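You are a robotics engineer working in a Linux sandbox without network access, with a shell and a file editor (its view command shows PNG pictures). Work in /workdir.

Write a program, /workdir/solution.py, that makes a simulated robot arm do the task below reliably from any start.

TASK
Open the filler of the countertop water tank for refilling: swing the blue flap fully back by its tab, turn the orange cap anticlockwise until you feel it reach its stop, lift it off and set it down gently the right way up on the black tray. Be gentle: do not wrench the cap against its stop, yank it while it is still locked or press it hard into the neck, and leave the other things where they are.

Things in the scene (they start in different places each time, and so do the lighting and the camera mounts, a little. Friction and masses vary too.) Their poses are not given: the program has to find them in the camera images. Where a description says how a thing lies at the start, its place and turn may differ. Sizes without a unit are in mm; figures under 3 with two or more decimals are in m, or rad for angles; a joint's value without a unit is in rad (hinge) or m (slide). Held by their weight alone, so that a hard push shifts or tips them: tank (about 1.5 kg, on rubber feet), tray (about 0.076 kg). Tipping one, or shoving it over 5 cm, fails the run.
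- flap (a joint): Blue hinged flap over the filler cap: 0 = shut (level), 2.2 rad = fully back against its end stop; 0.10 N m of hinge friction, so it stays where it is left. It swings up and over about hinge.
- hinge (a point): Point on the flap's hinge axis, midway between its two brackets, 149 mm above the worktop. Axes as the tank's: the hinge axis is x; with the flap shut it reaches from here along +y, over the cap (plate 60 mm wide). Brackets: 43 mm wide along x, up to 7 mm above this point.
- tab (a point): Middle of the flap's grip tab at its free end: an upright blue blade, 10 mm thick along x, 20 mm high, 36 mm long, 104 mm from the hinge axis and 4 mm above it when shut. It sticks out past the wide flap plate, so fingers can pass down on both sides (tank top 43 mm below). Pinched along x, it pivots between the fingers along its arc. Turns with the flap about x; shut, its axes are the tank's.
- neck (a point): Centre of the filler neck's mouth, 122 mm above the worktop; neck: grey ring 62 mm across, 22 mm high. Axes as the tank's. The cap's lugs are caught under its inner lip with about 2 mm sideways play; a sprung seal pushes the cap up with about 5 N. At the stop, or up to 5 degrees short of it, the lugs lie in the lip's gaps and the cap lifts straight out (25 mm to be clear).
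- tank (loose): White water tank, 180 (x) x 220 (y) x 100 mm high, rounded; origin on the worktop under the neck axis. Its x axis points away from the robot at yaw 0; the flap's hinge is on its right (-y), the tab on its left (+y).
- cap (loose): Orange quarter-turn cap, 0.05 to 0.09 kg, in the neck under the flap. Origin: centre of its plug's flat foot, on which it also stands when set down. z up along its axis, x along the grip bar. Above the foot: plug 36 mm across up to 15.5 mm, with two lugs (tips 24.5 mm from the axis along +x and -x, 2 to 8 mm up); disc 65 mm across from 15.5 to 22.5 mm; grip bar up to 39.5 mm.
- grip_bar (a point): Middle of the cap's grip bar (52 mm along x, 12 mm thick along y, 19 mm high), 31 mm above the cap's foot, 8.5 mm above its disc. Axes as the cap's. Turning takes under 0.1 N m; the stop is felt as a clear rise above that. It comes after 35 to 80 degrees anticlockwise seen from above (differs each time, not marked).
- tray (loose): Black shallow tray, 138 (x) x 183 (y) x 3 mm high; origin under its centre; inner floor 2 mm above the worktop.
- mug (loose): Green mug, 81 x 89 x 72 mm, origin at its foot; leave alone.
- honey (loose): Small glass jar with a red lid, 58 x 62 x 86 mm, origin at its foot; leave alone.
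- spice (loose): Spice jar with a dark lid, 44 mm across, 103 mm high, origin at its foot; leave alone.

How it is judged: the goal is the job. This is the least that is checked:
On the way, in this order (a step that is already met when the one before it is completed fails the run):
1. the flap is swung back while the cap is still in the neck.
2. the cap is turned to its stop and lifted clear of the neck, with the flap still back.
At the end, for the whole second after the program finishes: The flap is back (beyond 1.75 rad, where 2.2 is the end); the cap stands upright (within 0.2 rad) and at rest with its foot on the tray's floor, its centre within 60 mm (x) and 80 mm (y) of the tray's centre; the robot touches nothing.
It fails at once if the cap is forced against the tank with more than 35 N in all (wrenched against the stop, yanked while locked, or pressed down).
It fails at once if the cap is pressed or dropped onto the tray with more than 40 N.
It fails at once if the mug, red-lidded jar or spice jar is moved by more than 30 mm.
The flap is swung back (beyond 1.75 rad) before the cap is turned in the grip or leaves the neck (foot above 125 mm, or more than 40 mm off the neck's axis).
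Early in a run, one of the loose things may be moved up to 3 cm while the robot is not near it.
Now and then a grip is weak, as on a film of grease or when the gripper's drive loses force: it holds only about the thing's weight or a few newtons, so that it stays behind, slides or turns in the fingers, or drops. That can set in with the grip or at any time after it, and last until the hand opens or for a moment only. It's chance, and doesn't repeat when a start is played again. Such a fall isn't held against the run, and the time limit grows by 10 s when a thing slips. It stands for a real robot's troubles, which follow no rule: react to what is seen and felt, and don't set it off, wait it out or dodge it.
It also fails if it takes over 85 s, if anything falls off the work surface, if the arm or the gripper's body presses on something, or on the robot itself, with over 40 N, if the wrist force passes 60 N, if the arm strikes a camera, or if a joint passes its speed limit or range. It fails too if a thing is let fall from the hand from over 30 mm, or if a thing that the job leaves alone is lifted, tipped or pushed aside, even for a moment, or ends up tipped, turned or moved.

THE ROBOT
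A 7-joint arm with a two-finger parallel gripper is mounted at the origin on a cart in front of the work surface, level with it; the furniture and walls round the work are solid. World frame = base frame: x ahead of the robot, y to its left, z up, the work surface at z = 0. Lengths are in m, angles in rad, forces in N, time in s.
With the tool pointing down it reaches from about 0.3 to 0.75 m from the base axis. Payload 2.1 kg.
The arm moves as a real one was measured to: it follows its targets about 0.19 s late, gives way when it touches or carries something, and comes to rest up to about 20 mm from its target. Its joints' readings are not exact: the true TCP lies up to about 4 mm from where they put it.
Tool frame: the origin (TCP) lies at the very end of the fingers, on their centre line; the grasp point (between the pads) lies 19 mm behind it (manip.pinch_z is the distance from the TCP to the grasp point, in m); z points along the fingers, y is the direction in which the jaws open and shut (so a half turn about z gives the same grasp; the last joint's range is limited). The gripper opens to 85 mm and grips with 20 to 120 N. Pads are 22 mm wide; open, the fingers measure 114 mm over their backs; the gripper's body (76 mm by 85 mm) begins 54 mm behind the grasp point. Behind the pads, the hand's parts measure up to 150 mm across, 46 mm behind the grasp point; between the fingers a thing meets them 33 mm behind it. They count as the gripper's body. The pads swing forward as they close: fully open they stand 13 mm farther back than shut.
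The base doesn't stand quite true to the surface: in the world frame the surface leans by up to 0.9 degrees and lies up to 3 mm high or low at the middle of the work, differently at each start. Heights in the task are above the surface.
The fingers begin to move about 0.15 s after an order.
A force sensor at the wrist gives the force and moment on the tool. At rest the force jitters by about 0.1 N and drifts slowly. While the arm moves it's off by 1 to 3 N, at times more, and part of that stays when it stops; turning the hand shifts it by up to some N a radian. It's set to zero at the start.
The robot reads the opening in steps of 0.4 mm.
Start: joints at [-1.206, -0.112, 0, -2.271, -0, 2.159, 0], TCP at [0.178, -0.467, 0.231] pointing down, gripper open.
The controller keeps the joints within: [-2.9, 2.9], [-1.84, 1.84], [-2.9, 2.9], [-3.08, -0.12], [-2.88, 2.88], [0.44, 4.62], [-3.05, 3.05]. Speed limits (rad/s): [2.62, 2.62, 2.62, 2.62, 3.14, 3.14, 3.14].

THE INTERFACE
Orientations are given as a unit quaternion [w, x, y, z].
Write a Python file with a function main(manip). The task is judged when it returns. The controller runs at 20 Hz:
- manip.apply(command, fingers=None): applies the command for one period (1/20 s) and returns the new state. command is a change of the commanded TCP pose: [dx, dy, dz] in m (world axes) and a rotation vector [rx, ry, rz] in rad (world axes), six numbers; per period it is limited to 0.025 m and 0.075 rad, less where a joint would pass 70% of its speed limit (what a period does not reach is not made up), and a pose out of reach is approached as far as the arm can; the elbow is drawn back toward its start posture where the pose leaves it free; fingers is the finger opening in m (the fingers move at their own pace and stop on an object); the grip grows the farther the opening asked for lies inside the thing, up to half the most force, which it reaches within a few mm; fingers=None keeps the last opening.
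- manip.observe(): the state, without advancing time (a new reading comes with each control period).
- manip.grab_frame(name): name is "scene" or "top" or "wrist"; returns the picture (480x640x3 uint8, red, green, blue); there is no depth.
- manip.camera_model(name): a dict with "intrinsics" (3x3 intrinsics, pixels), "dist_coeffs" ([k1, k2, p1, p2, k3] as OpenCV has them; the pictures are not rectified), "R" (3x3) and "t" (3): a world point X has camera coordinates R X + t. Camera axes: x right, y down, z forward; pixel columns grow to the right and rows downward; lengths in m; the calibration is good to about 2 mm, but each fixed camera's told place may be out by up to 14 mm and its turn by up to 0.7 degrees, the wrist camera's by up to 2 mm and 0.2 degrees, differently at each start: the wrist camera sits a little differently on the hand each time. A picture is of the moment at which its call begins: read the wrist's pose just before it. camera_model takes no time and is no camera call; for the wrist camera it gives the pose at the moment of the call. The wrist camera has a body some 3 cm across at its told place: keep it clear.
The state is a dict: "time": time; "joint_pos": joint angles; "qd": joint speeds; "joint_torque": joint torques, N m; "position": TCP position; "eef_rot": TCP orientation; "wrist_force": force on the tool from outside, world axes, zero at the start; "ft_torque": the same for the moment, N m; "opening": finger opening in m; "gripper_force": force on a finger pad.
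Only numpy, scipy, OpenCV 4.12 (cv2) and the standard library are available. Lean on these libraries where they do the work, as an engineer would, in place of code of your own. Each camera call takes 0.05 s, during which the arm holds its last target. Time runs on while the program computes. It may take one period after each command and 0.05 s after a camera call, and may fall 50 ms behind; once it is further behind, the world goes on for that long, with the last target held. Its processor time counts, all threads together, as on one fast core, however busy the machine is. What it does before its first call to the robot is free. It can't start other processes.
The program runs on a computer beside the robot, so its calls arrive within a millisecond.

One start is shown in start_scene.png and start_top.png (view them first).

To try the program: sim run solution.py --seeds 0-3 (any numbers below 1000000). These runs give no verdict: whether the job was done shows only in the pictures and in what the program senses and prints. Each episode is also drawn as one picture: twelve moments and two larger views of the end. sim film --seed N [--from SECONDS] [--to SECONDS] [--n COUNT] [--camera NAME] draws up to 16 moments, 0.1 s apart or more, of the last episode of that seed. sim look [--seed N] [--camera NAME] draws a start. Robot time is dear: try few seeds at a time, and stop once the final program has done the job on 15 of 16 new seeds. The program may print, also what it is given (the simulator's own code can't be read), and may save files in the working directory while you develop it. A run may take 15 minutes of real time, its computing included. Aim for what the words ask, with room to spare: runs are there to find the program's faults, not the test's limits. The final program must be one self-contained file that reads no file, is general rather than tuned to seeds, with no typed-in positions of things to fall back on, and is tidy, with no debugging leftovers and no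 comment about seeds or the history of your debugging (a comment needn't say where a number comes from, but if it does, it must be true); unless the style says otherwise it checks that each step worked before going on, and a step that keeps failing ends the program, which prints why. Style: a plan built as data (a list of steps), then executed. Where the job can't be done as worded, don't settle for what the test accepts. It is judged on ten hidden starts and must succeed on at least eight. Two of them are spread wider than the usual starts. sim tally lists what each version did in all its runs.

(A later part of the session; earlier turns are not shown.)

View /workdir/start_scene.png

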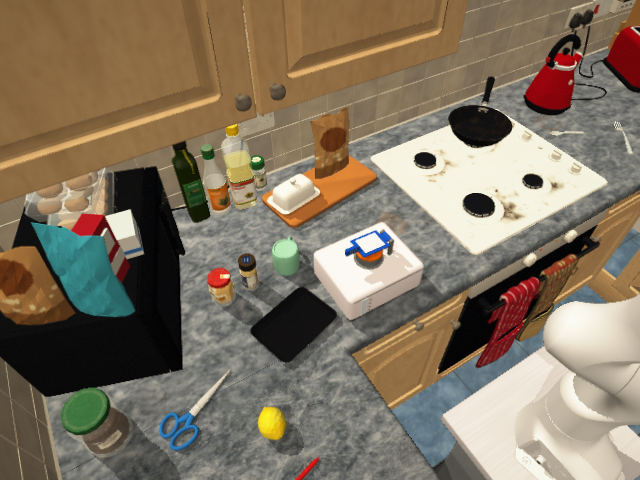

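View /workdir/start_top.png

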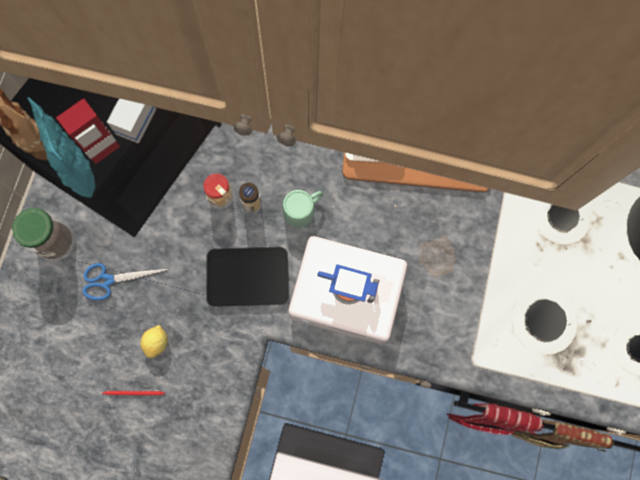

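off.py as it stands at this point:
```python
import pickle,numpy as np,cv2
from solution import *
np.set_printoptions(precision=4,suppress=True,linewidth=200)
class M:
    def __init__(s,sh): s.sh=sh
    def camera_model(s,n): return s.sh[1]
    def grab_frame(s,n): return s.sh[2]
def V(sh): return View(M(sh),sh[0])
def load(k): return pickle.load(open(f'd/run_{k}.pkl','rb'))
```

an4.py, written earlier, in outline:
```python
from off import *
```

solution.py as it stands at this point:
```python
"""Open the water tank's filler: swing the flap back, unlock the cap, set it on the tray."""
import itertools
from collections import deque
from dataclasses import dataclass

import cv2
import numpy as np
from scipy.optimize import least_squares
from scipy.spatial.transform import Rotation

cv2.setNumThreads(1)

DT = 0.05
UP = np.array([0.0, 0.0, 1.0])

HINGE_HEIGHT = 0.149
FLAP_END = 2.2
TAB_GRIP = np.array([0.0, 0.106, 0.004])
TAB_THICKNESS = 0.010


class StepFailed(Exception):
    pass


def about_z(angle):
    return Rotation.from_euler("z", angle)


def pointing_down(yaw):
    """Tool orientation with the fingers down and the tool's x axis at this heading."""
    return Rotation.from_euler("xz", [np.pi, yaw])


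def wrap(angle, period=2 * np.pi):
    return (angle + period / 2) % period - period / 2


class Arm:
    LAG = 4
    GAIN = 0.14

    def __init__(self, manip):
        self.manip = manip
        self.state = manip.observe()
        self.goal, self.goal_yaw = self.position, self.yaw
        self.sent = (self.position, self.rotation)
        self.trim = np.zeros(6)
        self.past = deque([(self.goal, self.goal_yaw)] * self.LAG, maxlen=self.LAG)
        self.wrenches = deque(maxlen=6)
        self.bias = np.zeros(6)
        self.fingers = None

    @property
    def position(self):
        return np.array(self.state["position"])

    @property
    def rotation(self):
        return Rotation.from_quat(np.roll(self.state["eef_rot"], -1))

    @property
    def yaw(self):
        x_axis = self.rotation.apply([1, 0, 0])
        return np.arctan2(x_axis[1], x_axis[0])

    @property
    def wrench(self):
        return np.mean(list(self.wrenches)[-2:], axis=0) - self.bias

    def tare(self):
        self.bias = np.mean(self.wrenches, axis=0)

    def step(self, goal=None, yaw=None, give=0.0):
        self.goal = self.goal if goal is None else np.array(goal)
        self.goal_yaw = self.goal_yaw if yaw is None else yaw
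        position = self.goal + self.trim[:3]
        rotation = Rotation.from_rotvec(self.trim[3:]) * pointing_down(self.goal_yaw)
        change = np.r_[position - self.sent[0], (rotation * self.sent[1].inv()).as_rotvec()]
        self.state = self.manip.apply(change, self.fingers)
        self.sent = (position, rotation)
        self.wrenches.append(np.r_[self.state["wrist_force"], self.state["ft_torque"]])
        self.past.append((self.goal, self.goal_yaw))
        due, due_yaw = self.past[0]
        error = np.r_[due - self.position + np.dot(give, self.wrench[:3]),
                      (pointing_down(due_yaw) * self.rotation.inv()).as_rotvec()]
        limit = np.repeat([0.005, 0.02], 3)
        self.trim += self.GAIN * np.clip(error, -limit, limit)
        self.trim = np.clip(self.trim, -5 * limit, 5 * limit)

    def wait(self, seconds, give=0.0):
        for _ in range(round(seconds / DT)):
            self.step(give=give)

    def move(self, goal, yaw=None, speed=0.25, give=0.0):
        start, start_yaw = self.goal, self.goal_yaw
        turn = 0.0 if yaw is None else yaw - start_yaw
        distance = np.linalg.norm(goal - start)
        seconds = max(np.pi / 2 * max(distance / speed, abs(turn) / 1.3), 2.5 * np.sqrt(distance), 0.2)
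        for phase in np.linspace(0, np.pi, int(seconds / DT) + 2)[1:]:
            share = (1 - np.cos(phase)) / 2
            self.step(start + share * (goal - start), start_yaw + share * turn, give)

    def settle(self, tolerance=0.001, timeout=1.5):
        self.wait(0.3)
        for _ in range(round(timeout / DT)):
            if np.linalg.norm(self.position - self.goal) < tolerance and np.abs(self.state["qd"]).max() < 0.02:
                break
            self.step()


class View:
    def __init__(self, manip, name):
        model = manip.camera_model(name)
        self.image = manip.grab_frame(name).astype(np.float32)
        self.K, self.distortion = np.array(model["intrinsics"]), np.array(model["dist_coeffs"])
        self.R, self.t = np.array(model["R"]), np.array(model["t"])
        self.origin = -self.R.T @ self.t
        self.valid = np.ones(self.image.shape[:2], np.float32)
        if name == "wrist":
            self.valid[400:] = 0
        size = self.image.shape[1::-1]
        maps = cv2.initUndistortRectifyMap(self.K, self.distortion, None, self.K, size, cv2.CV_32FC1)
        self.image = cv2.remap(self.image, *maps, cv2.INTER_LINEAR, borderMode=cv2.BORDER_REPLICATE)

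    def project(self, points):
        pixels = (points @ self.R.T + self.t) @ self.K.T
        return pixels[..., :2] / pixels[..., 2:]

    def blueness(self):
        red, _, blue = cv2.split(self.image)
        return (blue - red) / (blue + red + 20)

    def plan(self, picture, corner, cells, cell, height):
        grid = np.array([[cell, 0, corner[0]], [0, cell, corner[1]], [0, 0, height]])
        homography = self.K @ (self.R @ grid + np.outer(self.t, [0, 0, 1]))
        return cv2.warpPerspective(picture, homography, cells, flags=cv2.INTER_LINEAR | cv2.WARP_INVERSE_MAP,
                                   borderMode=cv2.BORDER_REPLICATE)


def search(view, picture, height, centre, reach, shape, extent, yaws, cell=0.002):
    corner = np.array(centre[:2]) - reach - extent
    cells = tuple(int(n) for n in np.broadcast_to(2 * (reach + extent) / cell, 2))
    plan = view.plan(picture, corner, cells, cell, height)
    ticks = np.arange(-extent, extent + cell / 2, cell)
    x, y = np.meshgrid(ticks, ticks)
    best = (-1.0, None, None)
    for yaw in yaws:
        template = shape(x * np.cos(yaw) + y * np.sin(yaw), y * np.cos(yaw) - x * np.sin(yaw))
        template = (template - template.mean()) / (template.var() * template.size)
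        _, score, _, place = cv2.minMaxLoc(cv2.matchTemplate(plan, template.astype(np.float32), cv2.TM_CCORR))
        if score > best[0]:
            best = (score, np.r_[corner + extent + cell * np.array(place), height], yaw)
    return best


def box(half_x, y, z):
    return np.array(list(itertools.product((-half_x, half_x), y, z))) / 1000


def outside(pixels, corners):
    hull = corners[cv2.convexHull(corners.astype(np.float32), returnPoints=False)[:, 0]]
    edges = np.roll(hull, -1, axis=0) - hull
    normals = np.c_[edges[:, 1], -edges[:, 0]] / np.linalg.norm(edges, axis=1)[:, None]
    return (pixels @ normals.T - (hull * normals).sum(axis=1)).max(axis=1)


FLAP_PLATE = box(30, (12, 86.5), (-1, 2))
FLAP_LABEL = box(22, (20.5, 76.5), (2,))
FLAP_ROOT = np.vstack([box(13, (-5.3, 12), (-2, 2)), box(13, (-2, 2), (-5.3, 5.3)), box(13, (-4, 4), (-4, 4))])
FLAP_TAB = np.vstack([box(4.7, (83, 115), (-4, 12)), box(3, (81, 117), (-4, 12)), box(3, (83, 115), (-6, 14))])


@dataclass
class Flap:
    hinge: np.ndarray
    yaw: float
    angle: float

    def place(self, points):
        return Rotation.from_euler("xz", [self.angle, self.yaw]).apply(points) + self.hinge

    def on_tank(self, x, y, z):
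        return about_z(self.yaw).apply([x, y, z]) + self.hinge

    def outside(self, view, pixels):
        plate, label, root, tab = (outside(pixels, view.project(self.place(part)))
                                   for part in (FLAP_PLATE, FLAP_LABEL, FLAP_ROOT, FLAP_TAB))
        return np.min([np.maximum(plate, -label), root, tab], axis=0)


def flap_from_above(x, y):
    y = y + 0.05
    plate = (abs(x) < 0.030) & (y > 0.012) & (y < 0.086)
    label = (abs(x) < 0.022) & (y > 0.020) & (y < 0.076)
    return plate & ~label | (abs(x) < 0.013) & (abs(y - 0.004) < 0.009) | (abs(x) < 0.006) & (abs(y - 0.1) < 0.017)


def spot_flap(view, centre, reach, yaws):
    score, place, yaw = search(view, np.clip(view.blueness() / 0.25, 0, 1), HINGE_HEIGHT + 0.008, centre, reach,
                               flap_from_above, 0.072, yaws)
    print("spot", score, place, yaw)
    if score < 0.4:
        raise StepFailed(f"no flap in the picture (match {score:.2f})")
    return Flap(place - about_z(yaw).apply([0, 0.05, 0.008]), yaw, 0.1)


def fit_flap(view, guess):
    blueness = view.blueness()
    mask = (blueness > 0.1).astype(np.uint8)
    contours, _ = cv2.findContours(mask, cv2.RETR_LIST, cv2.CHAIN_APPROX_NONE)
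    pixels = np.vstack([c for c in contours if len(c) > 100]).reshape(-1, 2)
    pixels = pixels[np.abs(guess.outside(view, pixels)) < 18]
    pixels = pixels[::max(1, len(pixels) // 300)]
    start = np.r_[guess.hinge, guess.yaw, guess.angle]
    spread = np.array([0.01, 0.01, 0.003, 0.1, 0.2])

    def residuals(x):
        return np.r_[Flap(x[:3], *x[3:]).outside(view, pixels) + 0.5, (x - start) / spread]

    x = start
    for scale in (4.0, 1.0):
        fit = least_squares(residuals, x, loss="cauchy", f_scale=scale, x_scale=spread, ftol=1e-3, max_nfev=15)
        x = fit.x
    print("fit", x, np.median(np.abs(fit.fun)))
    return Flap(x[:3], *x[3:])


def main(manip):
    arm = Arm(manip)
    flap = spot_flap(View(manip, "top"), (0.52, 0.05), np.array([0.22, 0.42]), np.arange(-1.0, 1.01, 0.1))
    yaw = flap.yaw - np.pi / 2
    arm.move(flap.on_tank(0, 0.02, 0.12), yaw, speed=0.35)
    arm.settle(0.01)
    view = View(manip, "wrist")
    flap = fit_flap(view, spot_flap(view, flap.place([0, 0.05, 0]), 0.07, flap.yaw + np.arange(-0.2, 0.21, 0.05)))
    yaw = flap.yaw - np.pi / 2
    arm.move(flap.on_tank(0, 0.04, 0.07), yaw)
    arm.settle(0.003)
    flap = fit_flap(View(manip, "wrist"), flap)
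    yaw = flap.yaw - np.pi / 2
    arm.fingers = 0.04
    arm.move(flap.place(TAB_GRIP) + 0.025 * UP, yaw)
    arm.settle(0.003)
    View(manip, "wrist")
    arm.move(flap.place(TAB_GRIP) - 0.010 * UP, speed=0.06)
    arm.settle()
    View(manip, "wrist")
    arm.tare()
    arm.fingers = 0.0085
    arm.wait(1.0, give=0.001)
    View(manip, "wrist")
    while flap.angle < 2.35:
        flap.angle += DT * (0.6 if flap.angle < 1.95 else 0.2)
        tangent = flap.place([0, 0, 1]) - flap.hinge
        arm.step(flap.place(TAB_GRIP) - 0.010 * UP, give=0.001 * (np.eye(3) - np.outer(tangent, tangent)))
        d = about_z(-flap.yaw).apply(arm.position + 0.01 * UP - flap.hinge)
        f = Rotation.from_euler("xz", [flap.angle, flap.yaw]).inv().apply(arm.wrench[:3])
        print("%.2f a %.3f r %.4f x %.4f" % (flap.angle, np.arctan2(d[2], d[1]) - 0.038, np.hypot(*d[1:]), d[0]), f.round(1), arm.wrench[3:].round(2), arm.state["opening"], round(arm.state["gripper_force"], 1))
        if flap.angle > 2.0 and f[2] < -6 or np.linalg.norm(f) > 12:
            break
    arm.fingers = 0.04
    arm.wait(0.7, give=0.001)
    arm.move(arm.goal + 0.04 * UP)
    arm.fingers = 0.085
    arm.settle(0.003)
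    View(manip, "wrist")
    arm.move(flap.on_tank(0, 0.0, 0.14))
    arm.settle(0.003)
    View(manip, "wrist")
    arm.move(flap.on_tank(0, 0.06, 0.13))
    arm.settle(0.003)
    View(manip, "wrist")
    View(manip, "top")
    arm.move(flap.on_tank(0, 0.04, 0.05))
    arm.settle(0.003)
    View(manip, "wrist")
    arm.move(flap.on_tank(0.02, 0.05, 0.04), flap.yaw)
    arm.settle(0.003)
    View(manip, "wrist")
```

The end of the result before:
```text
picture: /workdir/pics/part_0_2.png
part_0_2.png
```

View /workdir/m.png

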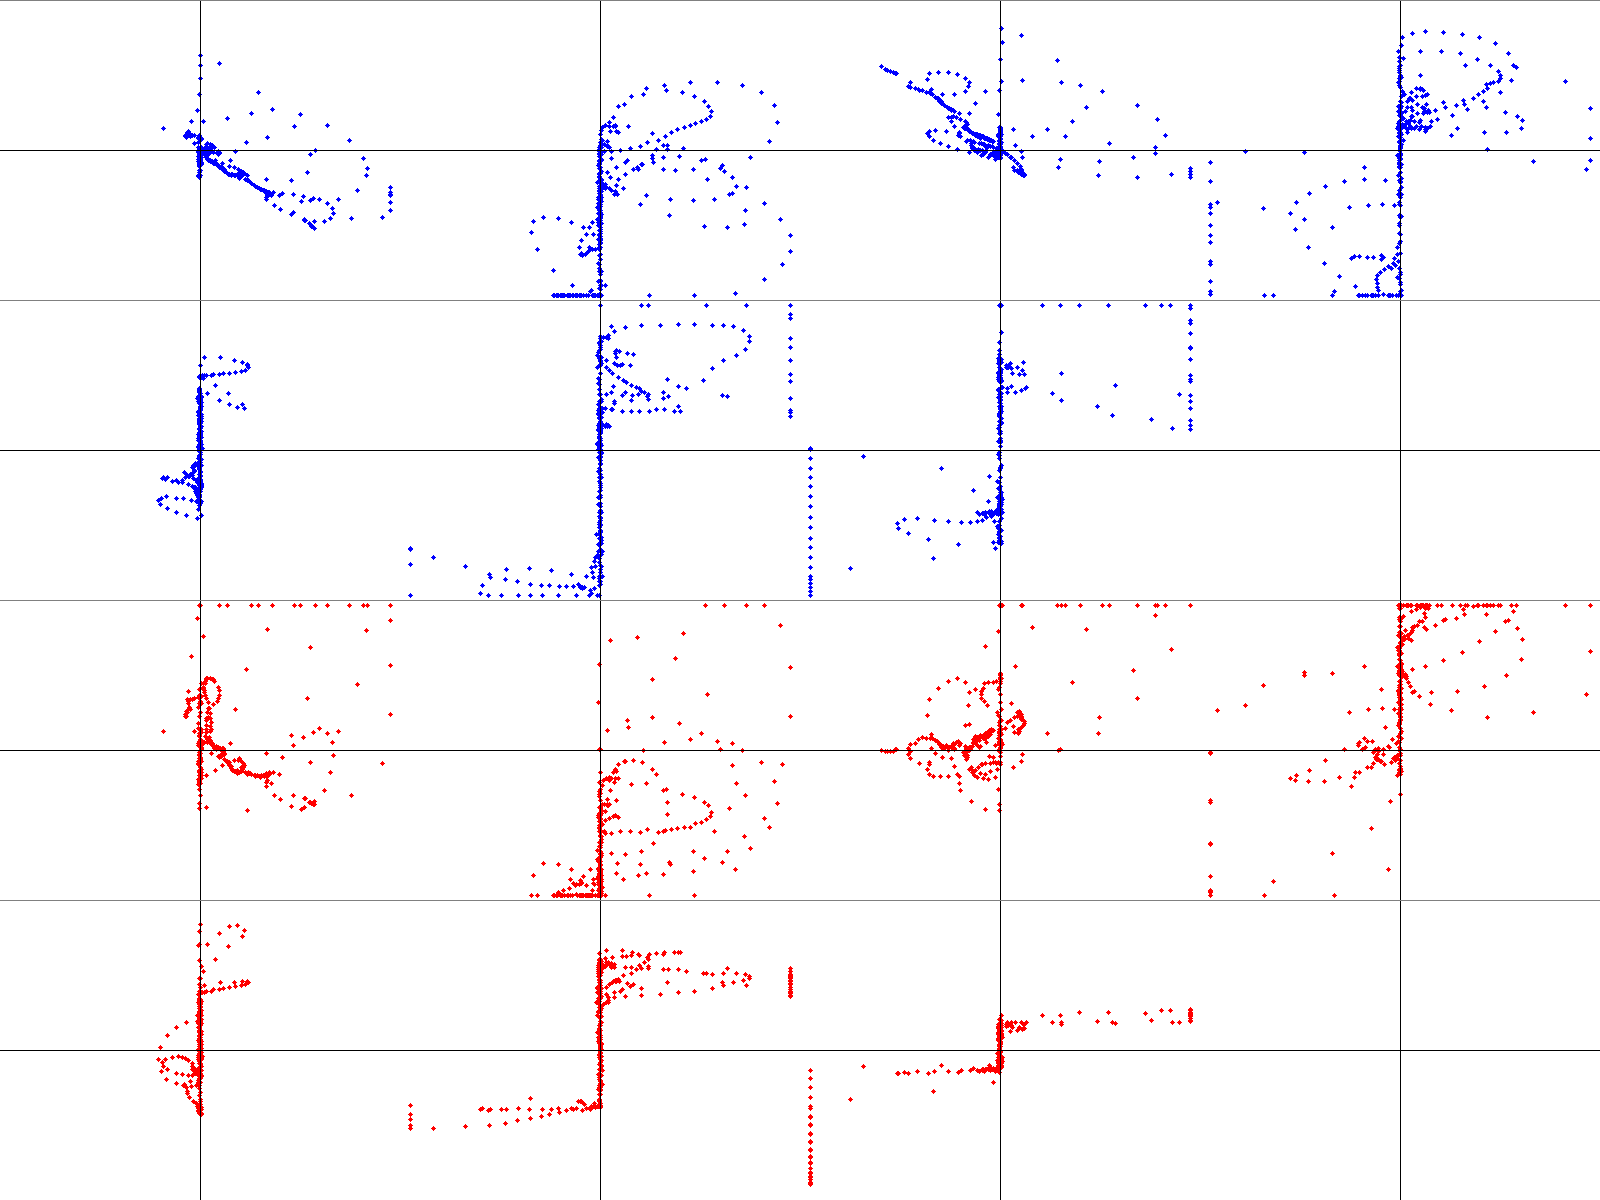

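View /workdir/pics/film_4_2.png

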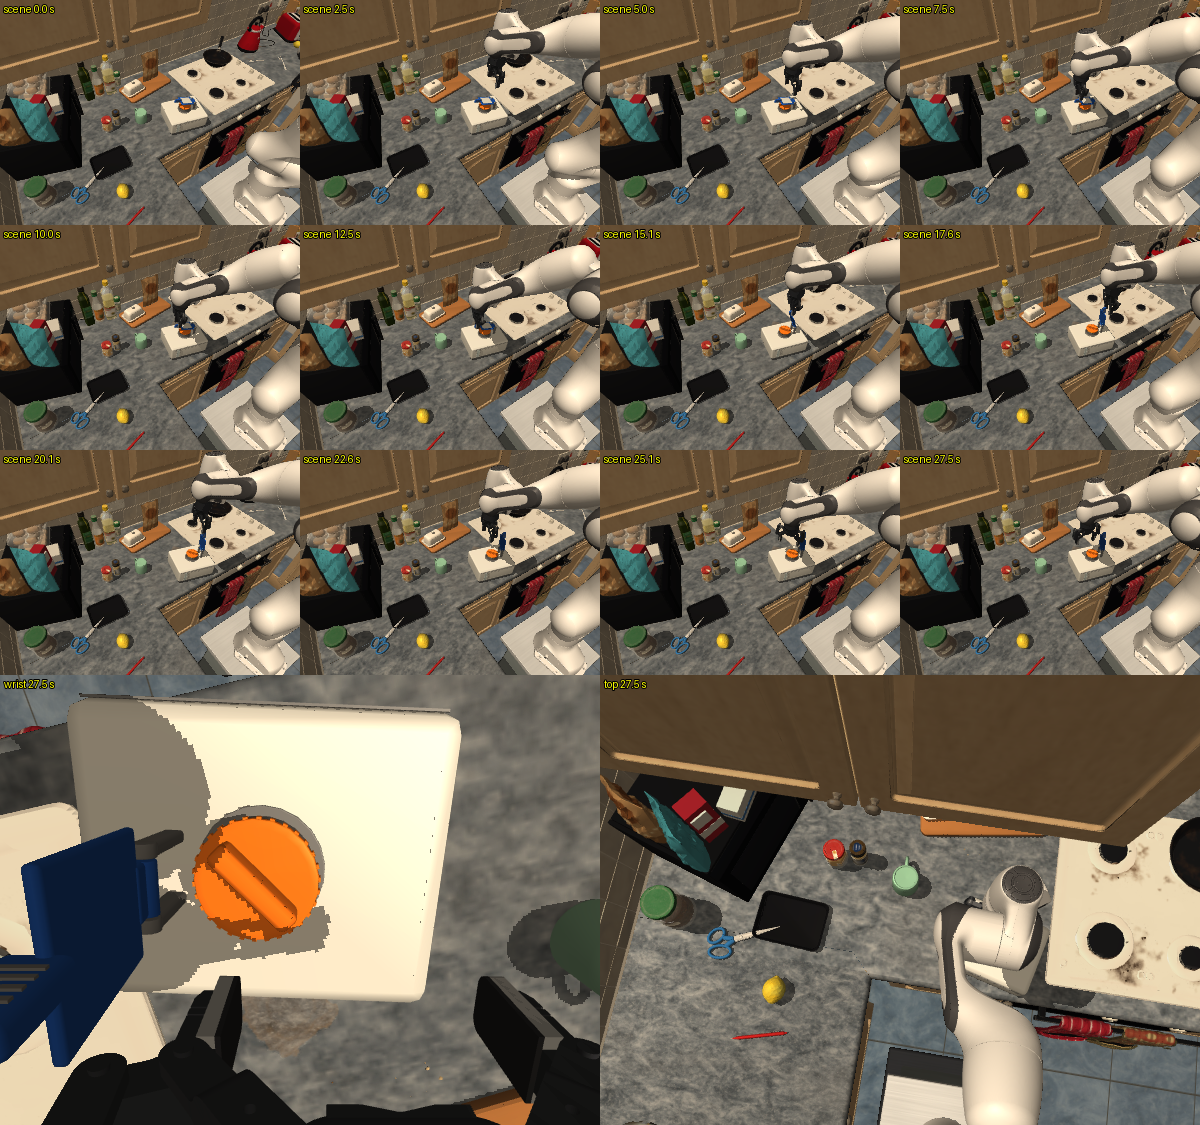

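```bash
cd /workdir; cat > solution.py <<'E'
"""Open the water tank's filler: swing the flap back, unlock the cap and set it on the tray.

The fixed top camera finds things roughly and the wrist camera measures them. Every contact
is guarded by the wrist's force sensor. The job is the list PLAN at the end of the file.
"""
import itertools
from collections import Counter, deque
from dataclasses import dataclass
from typing import Callable

import cv2
import numpy as np
from scipy.optimize import least_squares
from scipy.spatial.transform import Rotation

cv2.setNumThreads(1)

DT = 0.05
UP = np.array([0.0, 0.0, 1.0])
ACROSS = np.diag([1.0, 1.0, 0.0])
WORK_CENTRE, WORK_REACH = (0.52, 0.12), np.array([0.22, 0.48])
MAX_FAILURES = 4

# Flap: lengths in its own frame, whose origin is the hinge point.
HINGE_HEIGHT = 0.149
NECK_FROM_HINGE = 0.050
FLAP_END = 2.2
FLAP_BACK = 2.1
TAB_GRIP = np.array([0.0, 0.105, 0.004])
TAB_OVERLAP = 0.009          # how far the fingertips pass the gripped point of the tab
TAB_THICKNESS = 0.010

# Cap: heights above its foot.
DISC_RADIUS, DISC_BOTTOM, DISC_TOP, BAR_TOP = 0.0325, 0.0155, 0.0225, 0.0395
BAR_THICKNESS = 0.012
BAR_GRIP = DISC_TOP + 0.003  # height of the fingertips
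FOOT_IN_NECK = 0.1065
LEAST_TURN, MOST_TURN = np.radians([35, 80])
STOP_TORQUE = 0.17
CARRY_HEIGHT = 0.145         # of the foot: clear of the neck, the mug and the jars

TRAY_HALF = np.array([0.069, 0.0915])
TRAY_FLOOR = 0.002

WIDE_OPEN, HALF_OPEN = 0.085, 0.036


class StepFailed(Exception):
    """A step's check did not pass."""


def about_z(angle):
    return Rotation.from_euler("z", angle)


def pointing_down(yaw):
    """Tool orientation with the fingers down and the tool's x axis at this heading."""
    return Rotation.from_euler("xz", [np.pi, yaw])


def heading(yaw):
    return np.array([np.cos(yaw), np.sin(yaw), 0.0])


def at_height(point, height):
    return np.r_[point[:2], height]


def nearest(angle, to, period):
    """The angle, shifted by whole periods to lie closest to another one."""
    return to + (angle - to + period / 2) % period - period / 2


# ---------------------------------------------------------------- motion

# Modified Denavit-Hartenberg rows (a, d, alpha) of the arm.
LINKS = [(0, 0.333, 0), (0, 0, -np.pi / 2), (0, 0.316, np.pi / 2), (0.0825, 0, np.pi / 2),
         (-0.0825, 0.384, -np.pi / 2), (0, 0, np.pi / 2), (0.088, 0, np.pi / 2)]


def jacobian(joints, tcp):
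    origin, frame, origins, axes = np.zeros(3), np.eye(3), [], []
    turns = Rotation.from_euler("XZ", np.c_[[link[2] for link in LINKS], joints]).as_matrix()
    for (a, d, _), turn in zip(LINKS, turns):
        origin = origin + a * frame[:, 0]
        frame = frame @ turn
        origin = origin + d * frame[:, 2]
        origins.append(origin)
        axes.append(frame[:, 2])
    return np.vstack([np.cross(axes, tcp - np.array(origins)).T, np.transpose(axes)])


class Arm:
    """Leads the downward-pointing tool along goals (position, yaw).

    The arm is soft and its joints stick, so the command is the goal plus an integrated
    error plus a lead for each joint in the direction in which it has to move.
    """

    GAIN = 0.12
    ERROR_LIMIT = np.repeat([0.006, 0.02], 3)
    JOINT_LEAD = np.array([0.002, 0.008, 0.002, 0.011, 0.009, 0.017, 0.011])
    LEAD_TRAVEL = 0.001      # joint motion over which its lead builds up
    COMPLIANCE = 0.0012      # m/N, in directions where the tool yields
    YIELDING_PULL = 0.15     # share of the position error still corrected in those directions

    def __init__(self, manip):
        self.manip = manip
        self.state = manip.observe()
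        self.goal, self.goal_yaw = self.position, 0.0
        self.goal_yaw = self.yaw
        self.sent = (self.position, self.rotation)
        self.trim, self.lead = np.zeros(6), np.zeros(7)
        self.past_goals = deque([np.r_[self.goal, self.goal_yaw]] * 7, maxlen=7)
        self.wrenches = deque([np.zeros(6)], maxlen=6)
        self.bias = np.zeros(6)
        self.fingers = WIDE_OPEN

    @property
    def position(self):
        return np.array(self.state["position"])

    @property
    def rotation(self):
        return Rotation.from_quat(np.roll(self.state["eef_rot"], -1))

    @property
    def yaw(self):
        x_axis = self.rotation.apply([1, 0, 0])
        return nearest(np.arctan2(x_axis[1], x_axis[0]), self.goal_yaw, 2 * np.pi)

    @property
    def force(self):
        return np.mean(list(self.wrenches)[-2:], axis=0)[:3] - self.bias[:3]

    @property
    def twist(self):
        """Moment on the tool about the vertical."""
        return self.wrenches[-1][5] - self.bias[5]

    def tare(self):
        self.bias = np.mean(self.wrenches, axis=0)

    def step(self, goal=None, yaw=None, yielding=None):
        """One control period. yielding projects onto the directions in which the tool gives way."""
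        self.goal = self.goal if goal is None else np.array(goal)
        self.goal_yaw = self.goal_yaw if yaw is None else yaw
        advance = np.r_[self.goal, self.goal_yaw] - self.past_goals[-1]
        self.past_goals.append(np.r_[self.goal, self.goal_yaw])

        # Trailing behind among the recent goals is the arm's normal lag, not an error.
        recent = np.array(self.past_goals)[:-2]
        due = np.clip(np.r_[self.position, self.yaw], recent.min(axis=0), recent.max(axis=0))
        error = np.r_[due[:3] - self.position, (pointing_down(due[3]) * self.rotation.inv()).as_rotvec()]
        if yielding is not None:
            error[:3] += yielding @ (self.COMPLIANCE * self.force - (1 - self.YIELDING_PULL) * error[:3])
        correction = self.GAIN * np.clip(error, -self.ERROR_LIMIT, self.ERROR_LIMIT)
        self.trim = np.clip(self.trim + correction, -4 * self.ERROR_LIMIT, 4 * self.ERROR_LIMIT)

        J = jacobian(self.state["joint_pos"], self.position)
        joint_motion = np.linalg.pinv(J) @ (np.r_[advance[:3], 0, 0, advance[3]] + correction)
        self.lead = np.clip(self.lead + joint_motion / self.LEAD_TRAVEL, -1, 1)
        offset = self.trim + J @ (self.lead * self.JOINT_LEAD)

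        position = self.goal + offset[:3]
        rotation = Rotation.from_rotvec(offset[3:]) * pointing_down(self.goal_yaw)
        shift, turn = position - self.sent[0], (rotation * self.sent[1].inv()).as_rotvec()
        share = 1 / max(1, np.linalg.norm(shift) / 0.024, np.linalg.norm(turn) / 0.072)
        self.state = self.manip.apply(share * np.r_[shift, turn], self.fingers)
        self.sent = (self.sent[0] + share * shift, Rotation.from_rotvec(share * turn) * self.sent[1])
        self.wrenches.append(np.r_[self.state["wrist_force"], self.state["ft_torque"]])

    def halt(self):
        """Make the present pose the goal, which also takes back what the command was ahead by."""
        self.goal, self.goal_yaw = self.position, self.yaw
        self.past_goals.extend([np.r_[self.goal, self.goal_yaw]] * self.past_goals.maxlen)
        self.lead[:] = 0

    def wait(self, seconds, yielding=None):
        for _ in range(round(seconds / DT)):
            self.step(yielding=yielding)

    def move(self, goal, yaw=None, speed=0.35, yielding=None, until=None):
        """Go straight to the goal. Returns True, halted, if until() came true on the way."""
        start, start_yaw = self.goal, self.goal_yaw
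        turn = 0.0 if yaw is None else yaw - start_yaw
        distance = np.linalg.norm(goal - start)
        seconds = max(np.pi / 2 * distance / speed, np.pi / 2 * abs(turn) / 1.3, 2.5 * np.sqrt(distance))
        for phase in np.linspace(0, np.pi, int(seconds / DT) + 2)[1:]:
            share = (1 - np.cos(phase)) / 2
            self.step(start + share * (goal - start), start_yaw + share * turn, yielding)
            if until and until():
                self.halt()
                return True
        return False

    def settle(self, tolerance, timeout=1.2):
        self.wait(0.25)
        for _ in range(round(timeout / DT)):
            if np.linalg.norm(self.position - self.goal) < tolerance and np.abs(self.state["qd"]).max() < 0.02:
                break
            self.step()

    def travel(self, goal, yaw, height):
        """Go to the goal, crossing over at no less than the given height."""
        if self.goal[2] < height - 0.005:
            self.move(at_height(self.goal, height))
        self.move(at_height(goal, max(height, goal[2])), yaw)
        if goal[2] < height:
            self.move(goal)

    def holds(self, thickness):
        return abs(self.state["opening"] - thickness) < 0.0025 and self.state["gripper_force"] > 0.3

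    def let_go(self):
        """Open the fingers a little and draw them up off the thing."""
        self.halt()
        self.fingers = HALF_OPEN
        self.wait(0.5)
        self.move(self.goal + 0.045 * UP)
        self.fingers = WIDE_OPEN


# ---------------------------------------------------------------- vision

class View:
    """An undistorted picture with the pose of its camera."""

    def __init__(self, manip, name):
        model = manip.camera_model(name)
        picture = manip.grab_frame(name)
        self.K, self.R, self.t = (np.array(model[key]) for key in ("intrinsics", "R", "t"))
        self.image = cv2.undistort(picture, self.K, np.array(model["dist_coeffs"])).astype(np.float32)
        red, _, blue = cv2.split(self.image)
        self.blueness = (blue - red) / (blue + red + 20)

    def project(self, points):
        pixels = (points @ self.R.T + self.t) @ self.K.T
        return pixels[..., :2] / pixels[..., 2:]

    def plan(self, picture, centre, reach, cell):
        """Plan view of the level plane through centre: columns along x, rows along y."""
        corner = centre[:2] - reach
        grid = np.array([[cell, 0, corner[0]], [0, cell, corner[1]], [0, 0, centre[2]]])
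        homography = self.K @ (self.R @ grid + np.outer(self.t, UP))
        size = [round(n) + 1 for n in np.broadcast_to(2 * reach / cell, 2)]
        return cv2.warpPerspective(picture, homography, size, flags=cv2.INTER_LINEAR | cv2.WARP_INVERSE_MAP)

    def search(self, picture, centre, reach, shape, extent, yaws, cell=0.002):
        """Best (contrast, place, yaw) of a flat shape within reach of centre.

        shape(x, y) is 1 where the picture should be 1, -1 where it should be 0, else 0.
        """
        plan = self.plan(picture, centre, reach + extent, cell)
        ticks = np.arange(-extent, extent + cell / 2, cell)
        x, y = np.meshgrid(ticks, ticks)
        matches = []
        for yaw in yaws:
            signs = shape(x * np.cos(yaw) + y * np.sin(yaw), y * np.cos(yaw) - x * np.sin(yaw))
            template = (signs > 0) / np.sum(signs > 0) - (signs < 0) / np.sum(signs < 0)
            _, score, _, cells = cv2.minMaxLoc(cv2.matchTemplate(plan, template.astype(np.float32), cv2.TM_CCORR))
            matches.append((score, np.r_[centre[:2] - reach + cell * np.array(cells), centre[2]], yaw))
        return max(matches, key=lambda match: match[0])


def outlines(mask, mode):
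    contours, _ = cv2.findContours(mask.astype(np.uint8), mode, cv2.CHAIN_APPROX_NONE)
    return [contour[:, 0] for contour in contours if len(contour) > 40]


def outside(pixels, corners):
    """How far each pixel lies outside the convex hull of the corners (negative: inside)."""
    hull = corners[cv2.convexHull(corners.astype(np.float32), returnPoints=False)[:, 0]]
    edges = np.roll(hull, -1, axis=0) - hull
    normals = np.c_[edges[:, 1], -edges[:, 0]] / np.linalg.norm(edges, axis=1)[:, None]
    return (pixels @ normals.T - (hull * normals).sum(axis=1)).max(axis=1)


def fit_outline(distances, start, spread):
    """Parameters near start that bring the outline pixels' distances to zero, and their median."""
    def residuals(x):
        return np.r_[distances(x) + 0.5, (x - start) / spread]    # outline pixels lie half a pixel inside

    x = start
    for scale in (5.0, 1.0):
        x = least_squares(residuals, x, loss="cauchy", f_scale=scale, x_scale=spread, ftol=1e-3, max_nfev=20).x
    return x, np.median(np.abs(distances(x) + 0.5))


def box(half_x, y, z):
    """Corners, in m, of a box given in mm."""
    return np.array(list(itertools.product((-half_x, half_x), y, z))) / 1000


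FLAP_PLATE = box(30, (12, 86.5), (-1, 2))
FLAP_LABEL = box(22, (20.5, 76.5), (2,))
FLAP_ROOT = np.vstack([box(13, (-5.3, 12), (-2, 2)), box(13, (-2, 2), (-5.3, 5.3)), box(13, (-4, 4), (-4, 4))])
FLAP_TAB = np.vstack([box(4.7, (83, 115), (-4, 12)), box(3, (81, 117), (-4, 12)), box(3, (83, 115), (-6, 14))])


@dataclass
class Flap:
    hinge: np.ndarray
    yaw: float
    angle: float

    @property
    def frame(self):
        return Rotation.from_euler("xz", [self.angle, self.yaw])

    def place(self, points):
        return self.frame.apply(points) + self.hinge

    def from_hinge(self, y, z):
        """A point given along the tank's y and z axes."""
        return about_z(self.yaw).apply([0, y, z]) + self.hinge

    def outside(self, view, pixels):
        """How far each pixel lies outside the flap's blue silhouette."""
        frame = self.frame.as_matrix()
        plate, label, root, tab = (outside(pixels, view.project(part @ frame.T + self.hinge))
                                   for part in (FLAP_PLATE, FLAP_LABEL, FLAP_ROOT, FLAP_TAB))
        if (-view.R.T @ view.t - self.hinge) @ frame[:, 2] > 0:    # the white label faces the camera
            plate = np.maximum(plate, -label)
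        return np.min([plate, root, tab], axis=0)


def spot_flap(view, centre, reach, yaws):
    """Rough pose of the flap while it lies over the cap."""
    middle = 0.05

    def shape(x, y):
        x, y = abs(x), y + middle
        plate = (x < 0.030) & (y > 0.012) & (y < 0.086)
        label = (x < 0.022) & (y > 0.020) & (y < 0.076)
        root, tab = (x < 0.013) & (abs(y - 0.004) < 0.009), (x < 0.006) & (abs(y - 0.1) < 0.017)
        return np.where(plate & ~label | root | tab, 1, -1 * (x < 0.045))

    score, place, yaw = view.search(np.clip(view.blueness / 0.25, 0, 1), at_height(centre, HINGE_HEIGHT + 0.008),
                                    reach, shape, 0.072, yaws)
    if score < 0.35:
        raise StepFailed(f"no flap in the picture (contrast {score:.2f})")
    return Flap(at_height(place - about_z(yaw).apply([0, middle, 0]), HINGE_HEIGHT), yaw, 0.15)


def fit_flap(view, guess, angles=None):
    """Fit the flap's silhouette, starting from the guess or from the best of the given angles."""
    pixels = np.vstack(outlines(view.blueness > 0.12, cv2.RETR_LIST) + [np.empty((0, 2))])
    if angles is not None:
        guess = max((Flap(guess.hinge, guess.yaw, angle) for angle in angles),
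                    key=lambda flap: np.exp(-np.abs(flap.outside(view, pixels[::3])) / 3).sum())
    pixels = pixels[np.abs(guess.outside(view, pixels)) < 18]
    if len(pixels) < 150:
        raise StepFailed("the flap is not where it was expected")
    pixels = pixels[::max(1, len(pixels) // 250)]
    x, misfit = fit_outline(lambda x: Flap(x[:3], *x[3:]).outside(view, pixels),
                            np.r_[guess.hinge, guess.yaw, guess.angle], np.array([0.003, 0.003, 0.001, 0.05, 0.2]))
    print("flap", x, misfit)  #DBG
    if misfit > 1.5:
        raise StepFailed(f"the flap's outline does not fit ({misfit:.1f} px)")
    return Flap(x[:3], *x[3:])


CAP_DISC = np.array([DISC_RADIUS * heading(angle) + height * UP
                     for angle in np.linspace(0, 2 * np.pi, 36, endpoint=False)
                     for height in (DISC_BOTTOM + 0.0005, DISC_TOP - 0.0005)])


@dataclass
class Cap:
    foot: np.ndarray
    yaw: float    # of the grip bar, up to a half turn


def bar_heading(view, foot):
    """Heading at which the grip bar's two long edges show best, and how well they show."""
    cell, reach = 0.0005, 0.03
    plan = view.plan(np.log(view.image.sum(axis=2) + 10), foot + (BAR_TOP - 0.002) * UP, reach, cell)
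    plan = cv2.GaussianBlur(plan, (0, 0), 1.0)
    middle = round(reach / cell)
    scores = []
    for degrees in range(180):
        turned = cv2.warpAffine(plan, cv2.getRotationMatrix2D((middle, middle), degrees, 1), plan.shape)
        strip = turned[:, middle - 38:middle + 39]
        edges = np.abs(np.clip(np.gradient(strip, axis=0), -0.04, 0.04).mean(axis=1))
        scores.append(np.sqrt(edges[middle - 16:middle - 6].max() * edges[middle + 7:middle + 17].max()))
    scores = np.array(scores)
    peak = scores.argmax()
    around = np.arange(peak - 8, peak + 9)
    weights = np.maximum(scores[around % 180] - 0.8 * scores[peak], 0)
    return np.radians(np.average(around, weights=weights)), scores[peak] / np.median(scores)


def fit_cap(view, guess):
    """Pose of the upright cap nearest to the guessed place of its foot."""
    expected = view.project(guess + CAP_DISC)
    centre, radius = cv2.minEnclosingCircle(expected.astype(np.float32))
    blobs = [blob for blob in outlines(view.blueness < -0.45, cv2.RETR_EXTERNAL)
             if 0.4 < cv2.contourArea(blob) / (np.pi * radius ** 2) < 2.5]
    if not blobs:
        raise StepFailed("the cap is not in the wrist picture")
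    pixels = min(blobs, key=lambda blob: np.linalg.norm(blob.mean(axis=0) - centre))
    foot, misfit = fit_outline(lambda x: outside(pixels, view.project(x + CAP_DISC)), guess, np.full(3, 0.03))
    yaw, clarity = bar_heading(view, foot)
    print("cap", foot, misfit, yaw, clarity)  #DBG
    if misfit > 1.5 or clarity < 2:
        raise StepFailed("the cap does not show as upright, with its grip bar on top")
    return Cap(foot, yaw)


@dataclass
class Tray:
    centre: np.ndarray
    yaw: float


def spot_tray(view, centre, reach, yaws):
    """The dark rectangle of the tray's size that has a lighter surround."""
    def shape(x, y):
        beyond = np.maximum(abs(x) - TRAY_HALF[0], abs(y) - TRAY_HALF[1])
        return np.where(beyond < 0, 1 * (beyond > -0.025), -1 * (beyond < 0.016))

    brightness = view.image.max(axis=2)
    darkness = np.clip((85 - brightness) / 50, 0, 1) * (brightness > 0)
    score, place, yaw = view.search(darkness, at_height(centre, TRAY_FLOOR), reach, shape, 0.135, yaws, cell=0.003)
    print("tray", score, place, yaw)  #DBG
    if score < 0.4:
        raise StepFailed(f"no tray in the picture (contrast {score:.2f})")
    return Tray(place, yaw)


# ---------------------------------------------------------------- the job

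class Job:
    """What is known of the scene, and the steps that act on it."""

    def __init__(self, manip):
        self.manip = manip
        self.arm = Arm(manip)
        self.flap = self.cap = self.tray = None
        self.locked_yaw = None    # heading of the grip bar before any turning

    def look(self):
        self.arm.settle(0.006, timeout=0.6)
        return View(self.manip, "wrist")

    @property
    def over_flap(self):
        """Height at which the fingertips clear the flap at any angle."""
        return self.flap.hinge[2] + 0.14

    def find_things(self):
        view = View(self.manip, "top")
        self.flap = spot_flap(view, WORK_CENTRE, WORK_REACH, np.arange(-1.2, 1.21, 0.1))
        self.tray = spot_tray(view, WORK_CENTRE, WORK_REACH, np.arange(-1.5, 1.6, 0.1))

    def measure_flap(self):
        flap = self.flap
        self.arm.travel(flap.from_hinge(0.02, 0.12), flap.yaw - np.pi / 2, self.arm.goal[2])
        view = self.look()
        flap = spot_flap(view, flap.from_hinge(NECK_FROM_HINGE, 0), 0.07, flap.yaw + np.arange(-0.3, 0.31, 0.05))
        self.flap = flap = fit_flap(view, flap, np.arange(0, 0.7, 0.05))
        self.arm.move(flap.from_hinge(0.045, flap.place(TAB_GRIP)[2] - flap.hinge[2] + 0.045), flap.yaw - np.pi / 2)
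        self.flap = fit_flap(self.look(), flap)

    def pinch_tab(self):
        arm, flap = self.arm, self.flap
        tips = flap.place(TAB_GRIP) - TAB_OVERLAP * UP
        arm.fingers = HALF_OPEN
        arm.move(tips + 0.035 * UP, flap.yaw - np.pi / 2)
        arm.settle(0.004)
        arm.tare()
        if arm.move(tips, speed=0.06, until=lambda: arm.force[2] > 5):
            raise StepFailed("the fingers met something on the way down to the tab")
        arm.fingers = TAB_THICKNESS + 0.008
        arm.settle(0.0015)
        print("at tab", arm.position - tips)  #DBG
        arm.tare()
        # A light pinch lets the tab pivot; a firm one would drag the tank along.
        arm.fingers = TAB_THICKNESS + 0.0015
        arm.wait(0.4, ACROSS)
        while arm.state["gripper_force"] < 5 and arm.fingers > TAB_THICKNESS - 0.002:
            arm.fingers -= 0.00005
            arm.step(yielding=ACROSS)
            print("pinch %.5f" % arm.fingers, arm.state["opening"], round(arm.state["gripper_force"], 1), arm.force.round(1))  #DBG
        arm.wait(0.2, ACROSS)
        if not arm.holds(TAB_THICKNESS):
            raise StepFailed("the tab is not between the fingers")

    def swing_flap(self):
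        arm, flap = self.arm, self.flap
        while flap.angle < FLAP_END + 0.2:
            flap.angle += DT * (0.5 if flap.angle < FLAP_END - 0.2 else 0.15)
            along = flap.frame.apply(UP)
            arm.step(flap.place(TAB_GRIP) - TAB_OVERLAP * UP, yielding=np.eye(3) - np.outer(along, along))
            resistance = -arm.force @ along
            d = about_z(-flap.yaw).apply(arm.position + TAB_OVERLAP * UP - flap.hinge)  #DBG
            print("sw %.2f a %.3f r %.4f x %.4f" % (flap.angle, np.arctan2(d[2], d[1]) - 0.038, np.hypot(*d[1:]), d[0]), flap.frame.inv().apply(arm.force).round(1), arm.state["opening"], round(arm.state["gripper_force"], 1))  #DBG
            if flap.angle > FLAP_END - 0.1 and resistance > 5 or np.linalg.norm(arm.force) > 8:
                break
        arm.let_go()

    def check_flap(self):
        self.arm.travel(self.flap.from_hinge(-0.04, 0.14), self.flap.yaw - np.pi / 2, self.over_flap)
        view = self.look()
        self.flap = fit_flap(view, self.flap, np.arange(0, FLAP_END + 0.1, 0.04))
        if self.flap.angle < FLAP_BACK:
            raise StepFailed(f"the flap is only at {self.flap.angle:.2f} rad")
        self.cap = fit_cap(view, self.flap.from_hinge(NECK_FROM_HINGE, FOOT_IN_NECK - HINGE_HEIGHT))
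        self.locked_yaw = self.cap.yaw
        print("neck rel", about_z(-self.flap.yaw).apply(self.cap.foot - self.flap.hinge), self.cap.yaw - self.flap.yaw)  #DBG

    def measure_tray(self):
        self.arm.travel(at_height(self.tray.centre - 0.08 * heading(0), self.over_flap), 0.0, self.over_flap)
        self.tray = spot_tray(self.look(), self.tray.centre, 0.075, self.tray.yaw + np.arange(-0.3, 0.31, 0.05))

    def grip_cap(self):
        arm, cap = self.arm, self.cap
        yaw = nearest(cap.yaw, self.flap.yaw - 1.0, np.pi)
        arm.travel(cap.foot + 0.08 * UP, yaw, self.over_flap)
        self.cap = cap = fit_cap(self.look(), cap.foot)
        arm.fingers = HALF_OPEN
        tips = cap.foot + BAR_GRIP * UP
        arm.move(tips + 0.025 * UP, nearest(cap.yaw, yaw, np.pi))
        arm.settle(0.003)
        arm.tare()
        if arm.move(tips, speed=0.04, until=lambda: arm.force[2] > 5) and arm.position[2] > tips[2] + 0.005:
            raise StepFailed("the fingers met something on the way down to the grip bar")
        arm.settle(0.001)
        print("at cap", arm.position - tips, arm.force)  #DBG
        arm.tare()
        arm.fingers = BAR_THICKNESS - 0.005
        arm.wait(0.9, ACROSS)
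        print("gripped", arm.position - tips, arm.force, arm.twist, arm.state["opening"], arm.state["gripper_force"])  #DBG
        if not arm.holds(BAR_THICKNESS):
            raise StepFailed("the grip bar is not between the fingers")

    def turn_cap(self):
        arm = self.arm
        start = nearest(self.locked_yaw, arm.yaw - MOST_TURN / 2, np.pi)
        while -arm.twist < STOP_TORQUE:
            turned = arm.goal_yaw - start
            if turned > MOST_TURN + 0.25:
                raise StepFailed("no stop was felt")
            arm.step(yaw=arm.goal_yaw + DT * (0.3 if turned < LEAST_TURN - 0.12 else 0.1), yielding=ACROSS)
            print("tu %.3f %.3f tz %.3f" % (turned, arm.yaw - start, arm.twist), arm.force.round(1), (arm.position - arm.goal).round(4), arm.state["opening"], round(arm.state["gripper_force"], 1))  #DBG
        arm.halt()
        arm.goal_yaw -= 0.02
        for _ in range(10):
            arm.step(yielding=ACROSS)
            print("ha %.3f tz %.3f" % (arm.yaw - start, arm.twist), arm.force.round(1), (arm.position - arm.goal).round(4))  #DBG

    def lift_cap(self):
        arm = self.arm
        def caught():
            print("li", (arm.position - self.cap.foot).round(4), arm.force.round(1), round(arm.twist, 3), arm.state["opening"], round(arm.state["gripper_force"], 1))  #DBG
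            return arm.force[2] < -7
        if arm.move(at_height(arm.goal, CARRY_HEIGHT + BAR_GRIP), speed=0.03, yielding=ACROSS, until=caught):
            raise StepFailed("the cap is still locked")
        arm.wait(0.3)
        View(self.manip, "wrist")  #DBG
        if not arm.holds(BAR_THICKNESS):
            raise StepFailed("the cap stayed behind")

    def carry_cap(self):
        arm, tray = self.arm, self.tray
        yaw = nearest(tray.yaw, 0.0, np.pi)
        arm.move(at_height(tray.centre, arm.goal[2]), yaw)
        arm.move(tray.centre + (BAR_GRIP + 0.025) * UP)
        arm.settle(0.004)
        View(self.manip, "wrist")  #DBG

    def set_cap_down(self):
        arm, tray = self.arm, self.tray
        arm.tare()
        def touched():
            print("se", (arm.position - tray.centre).round(4), arm.force.round(1))  #DBG
            return arm.force[2] > 3
        while not touched():
            arm.step(arm.goal - 0.015 * DT * UP)
        arm.let_go()

    def check_cap(self):
        self.arm.move(self.tray.centre + 0.1 * UP)
        cap = fit_cap(self.look(), self.tray.centre)


@dataclass
class Step:
    name: str
    action: Callable
    retry_from: str


PLAN = [
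    Step("find things", Job.find_things, ""),
    Step("measure the flap", Job.measure_flap, ""),
    Step("pinch the tab", Job.pinch_tab, ""),
    Step("swing the flap", Job.swing_flap, ""),
    Step("check the flap", Job.check_flap, ""),
    Step("measure the tray", Job.measure_tray, ""),
    Step("grip the cap", Job.grip_cap, ""),
    Step("turn the cap", Job.turn_cap, ""),
    Step("lift the cap", Job.lift_cap, ""),
    Step("carry the cap", Job.carry_cap, ""),
    Step("set the cap down", Job.set_cap_down, ""),
    Step("check the cap", Job.check_cap, ""),
]


def main(manip):
    job = Job(manip)
    for step in PLAN:
        print(f"{job.arm.state['time']:5.1f} s: {step.name}")
        step.action(job)
E
python3 -c "
from off import *
import time
l,s=load(54428)
for i in range(1,7):
  t=time.time()
  v=V((s[0][0],s[0][1],cv2.imread(f'pics/look_{i}.png')[:,:,::-1].copy())); f=spot_flap(v,WORK_CENTRE, WORK_REACH, np.arange(-1.2, 1.21, 0.1)); T=spot_tray(v,WORK_CENTRE, WORK_REACH, np.arange(-1.5, 1.6, 0.1)); print(v.project(f.place([0,.05,0])),v.project(T.centre),time.time()-t)
for i in (6,7,8,10,11): t=time.time(); fit_cap(V(s[i]),np.array([.50,-.06,.1065])); print(time.time()-t)
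for i in (6,7,8): t=time.time(); fit_flap(V(s[i]),Flap(np.array([.498,-.11,.148]),-.28,0),np.arange(0,2.3,.04)); print(time.time()-t)
from an4 import kin
q=l[100][0]; print(abs(kin(q['joint_pos'])[1]-jacobian(q['joint_pos'],q['position'])).max())
"
```

```text
tray 0.85284823179245 [0.57  0.366 0.002] 0.3000000000000016
[427.5018 257.0243] [235.9406 253.9905] 0.27638983726501465
tray 0.7948542833328247 [0.495 0.474 0.002] -0.09999999999999876
[405.1357 286.4174] [184.4803 278.1268] 0.18898534774780273
tray 0.8715289235115051 [0.54  0.42  0.002] 0.10000000000000142
[364.6058 280.0576] [210.9136 262.9009] 0.18475556373596191
tray 0.878960371017456 [0.438 0.315 0.002] 0.2000000000000015
[350.4739 269.2569] [247.2476 313.0054] 0.18278217315673828
tray 0.867280900478363 [0.552 0.363 0.002] 1.3322676295501878e-15
[423.0782 285.2893] [235.7929 261.6351] 0.17248129844665527
tray 0.75991290807724 [0.534 0.36  0.002] 0.3000000000000016
[412.0796 309.9708] [235.6443 269.3211] 0.18408703804016113
cap [ 0.5111 -0.0642  0.1049] 0.6298388906648711 0.532583859443884 10.202533
0.07325267791748047
cap [ 0.5109 -0.0637  0.1054] 0.5313952580031582 0.5363294935491866 12.636947
0.07357048988342285
cap [ 0.5099 -0.0633  0.1043] 0.5723059209850021 0.5356510288881857 12.272687
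0.07523441314697266
cap [ 0.5092 -0.0625  0.1051] 0.8384282819801534 0.5348506753675969 13.4162245
0.0770101547241211
cap [ 0.5101 -0.0596  0.1049] 0.8412229630614689 0.5303175368336863 8.752559
0.07464289665222168
flap [ 0.4972 -0.1137  0.1416 -0.2716  1.5171] 0.5109555532040133
0.09751009941101074
flap [ 0.4962 -0.1143  0.1412 -0.2738  1.5207] 0.5033160753765458
0.09001922607421875
flap [ 0.495  -0.1132  0.1428 -0.2611  1.5258] 0.46317353827811303
0.08837127685546875
1.3322676295501878e-15
```

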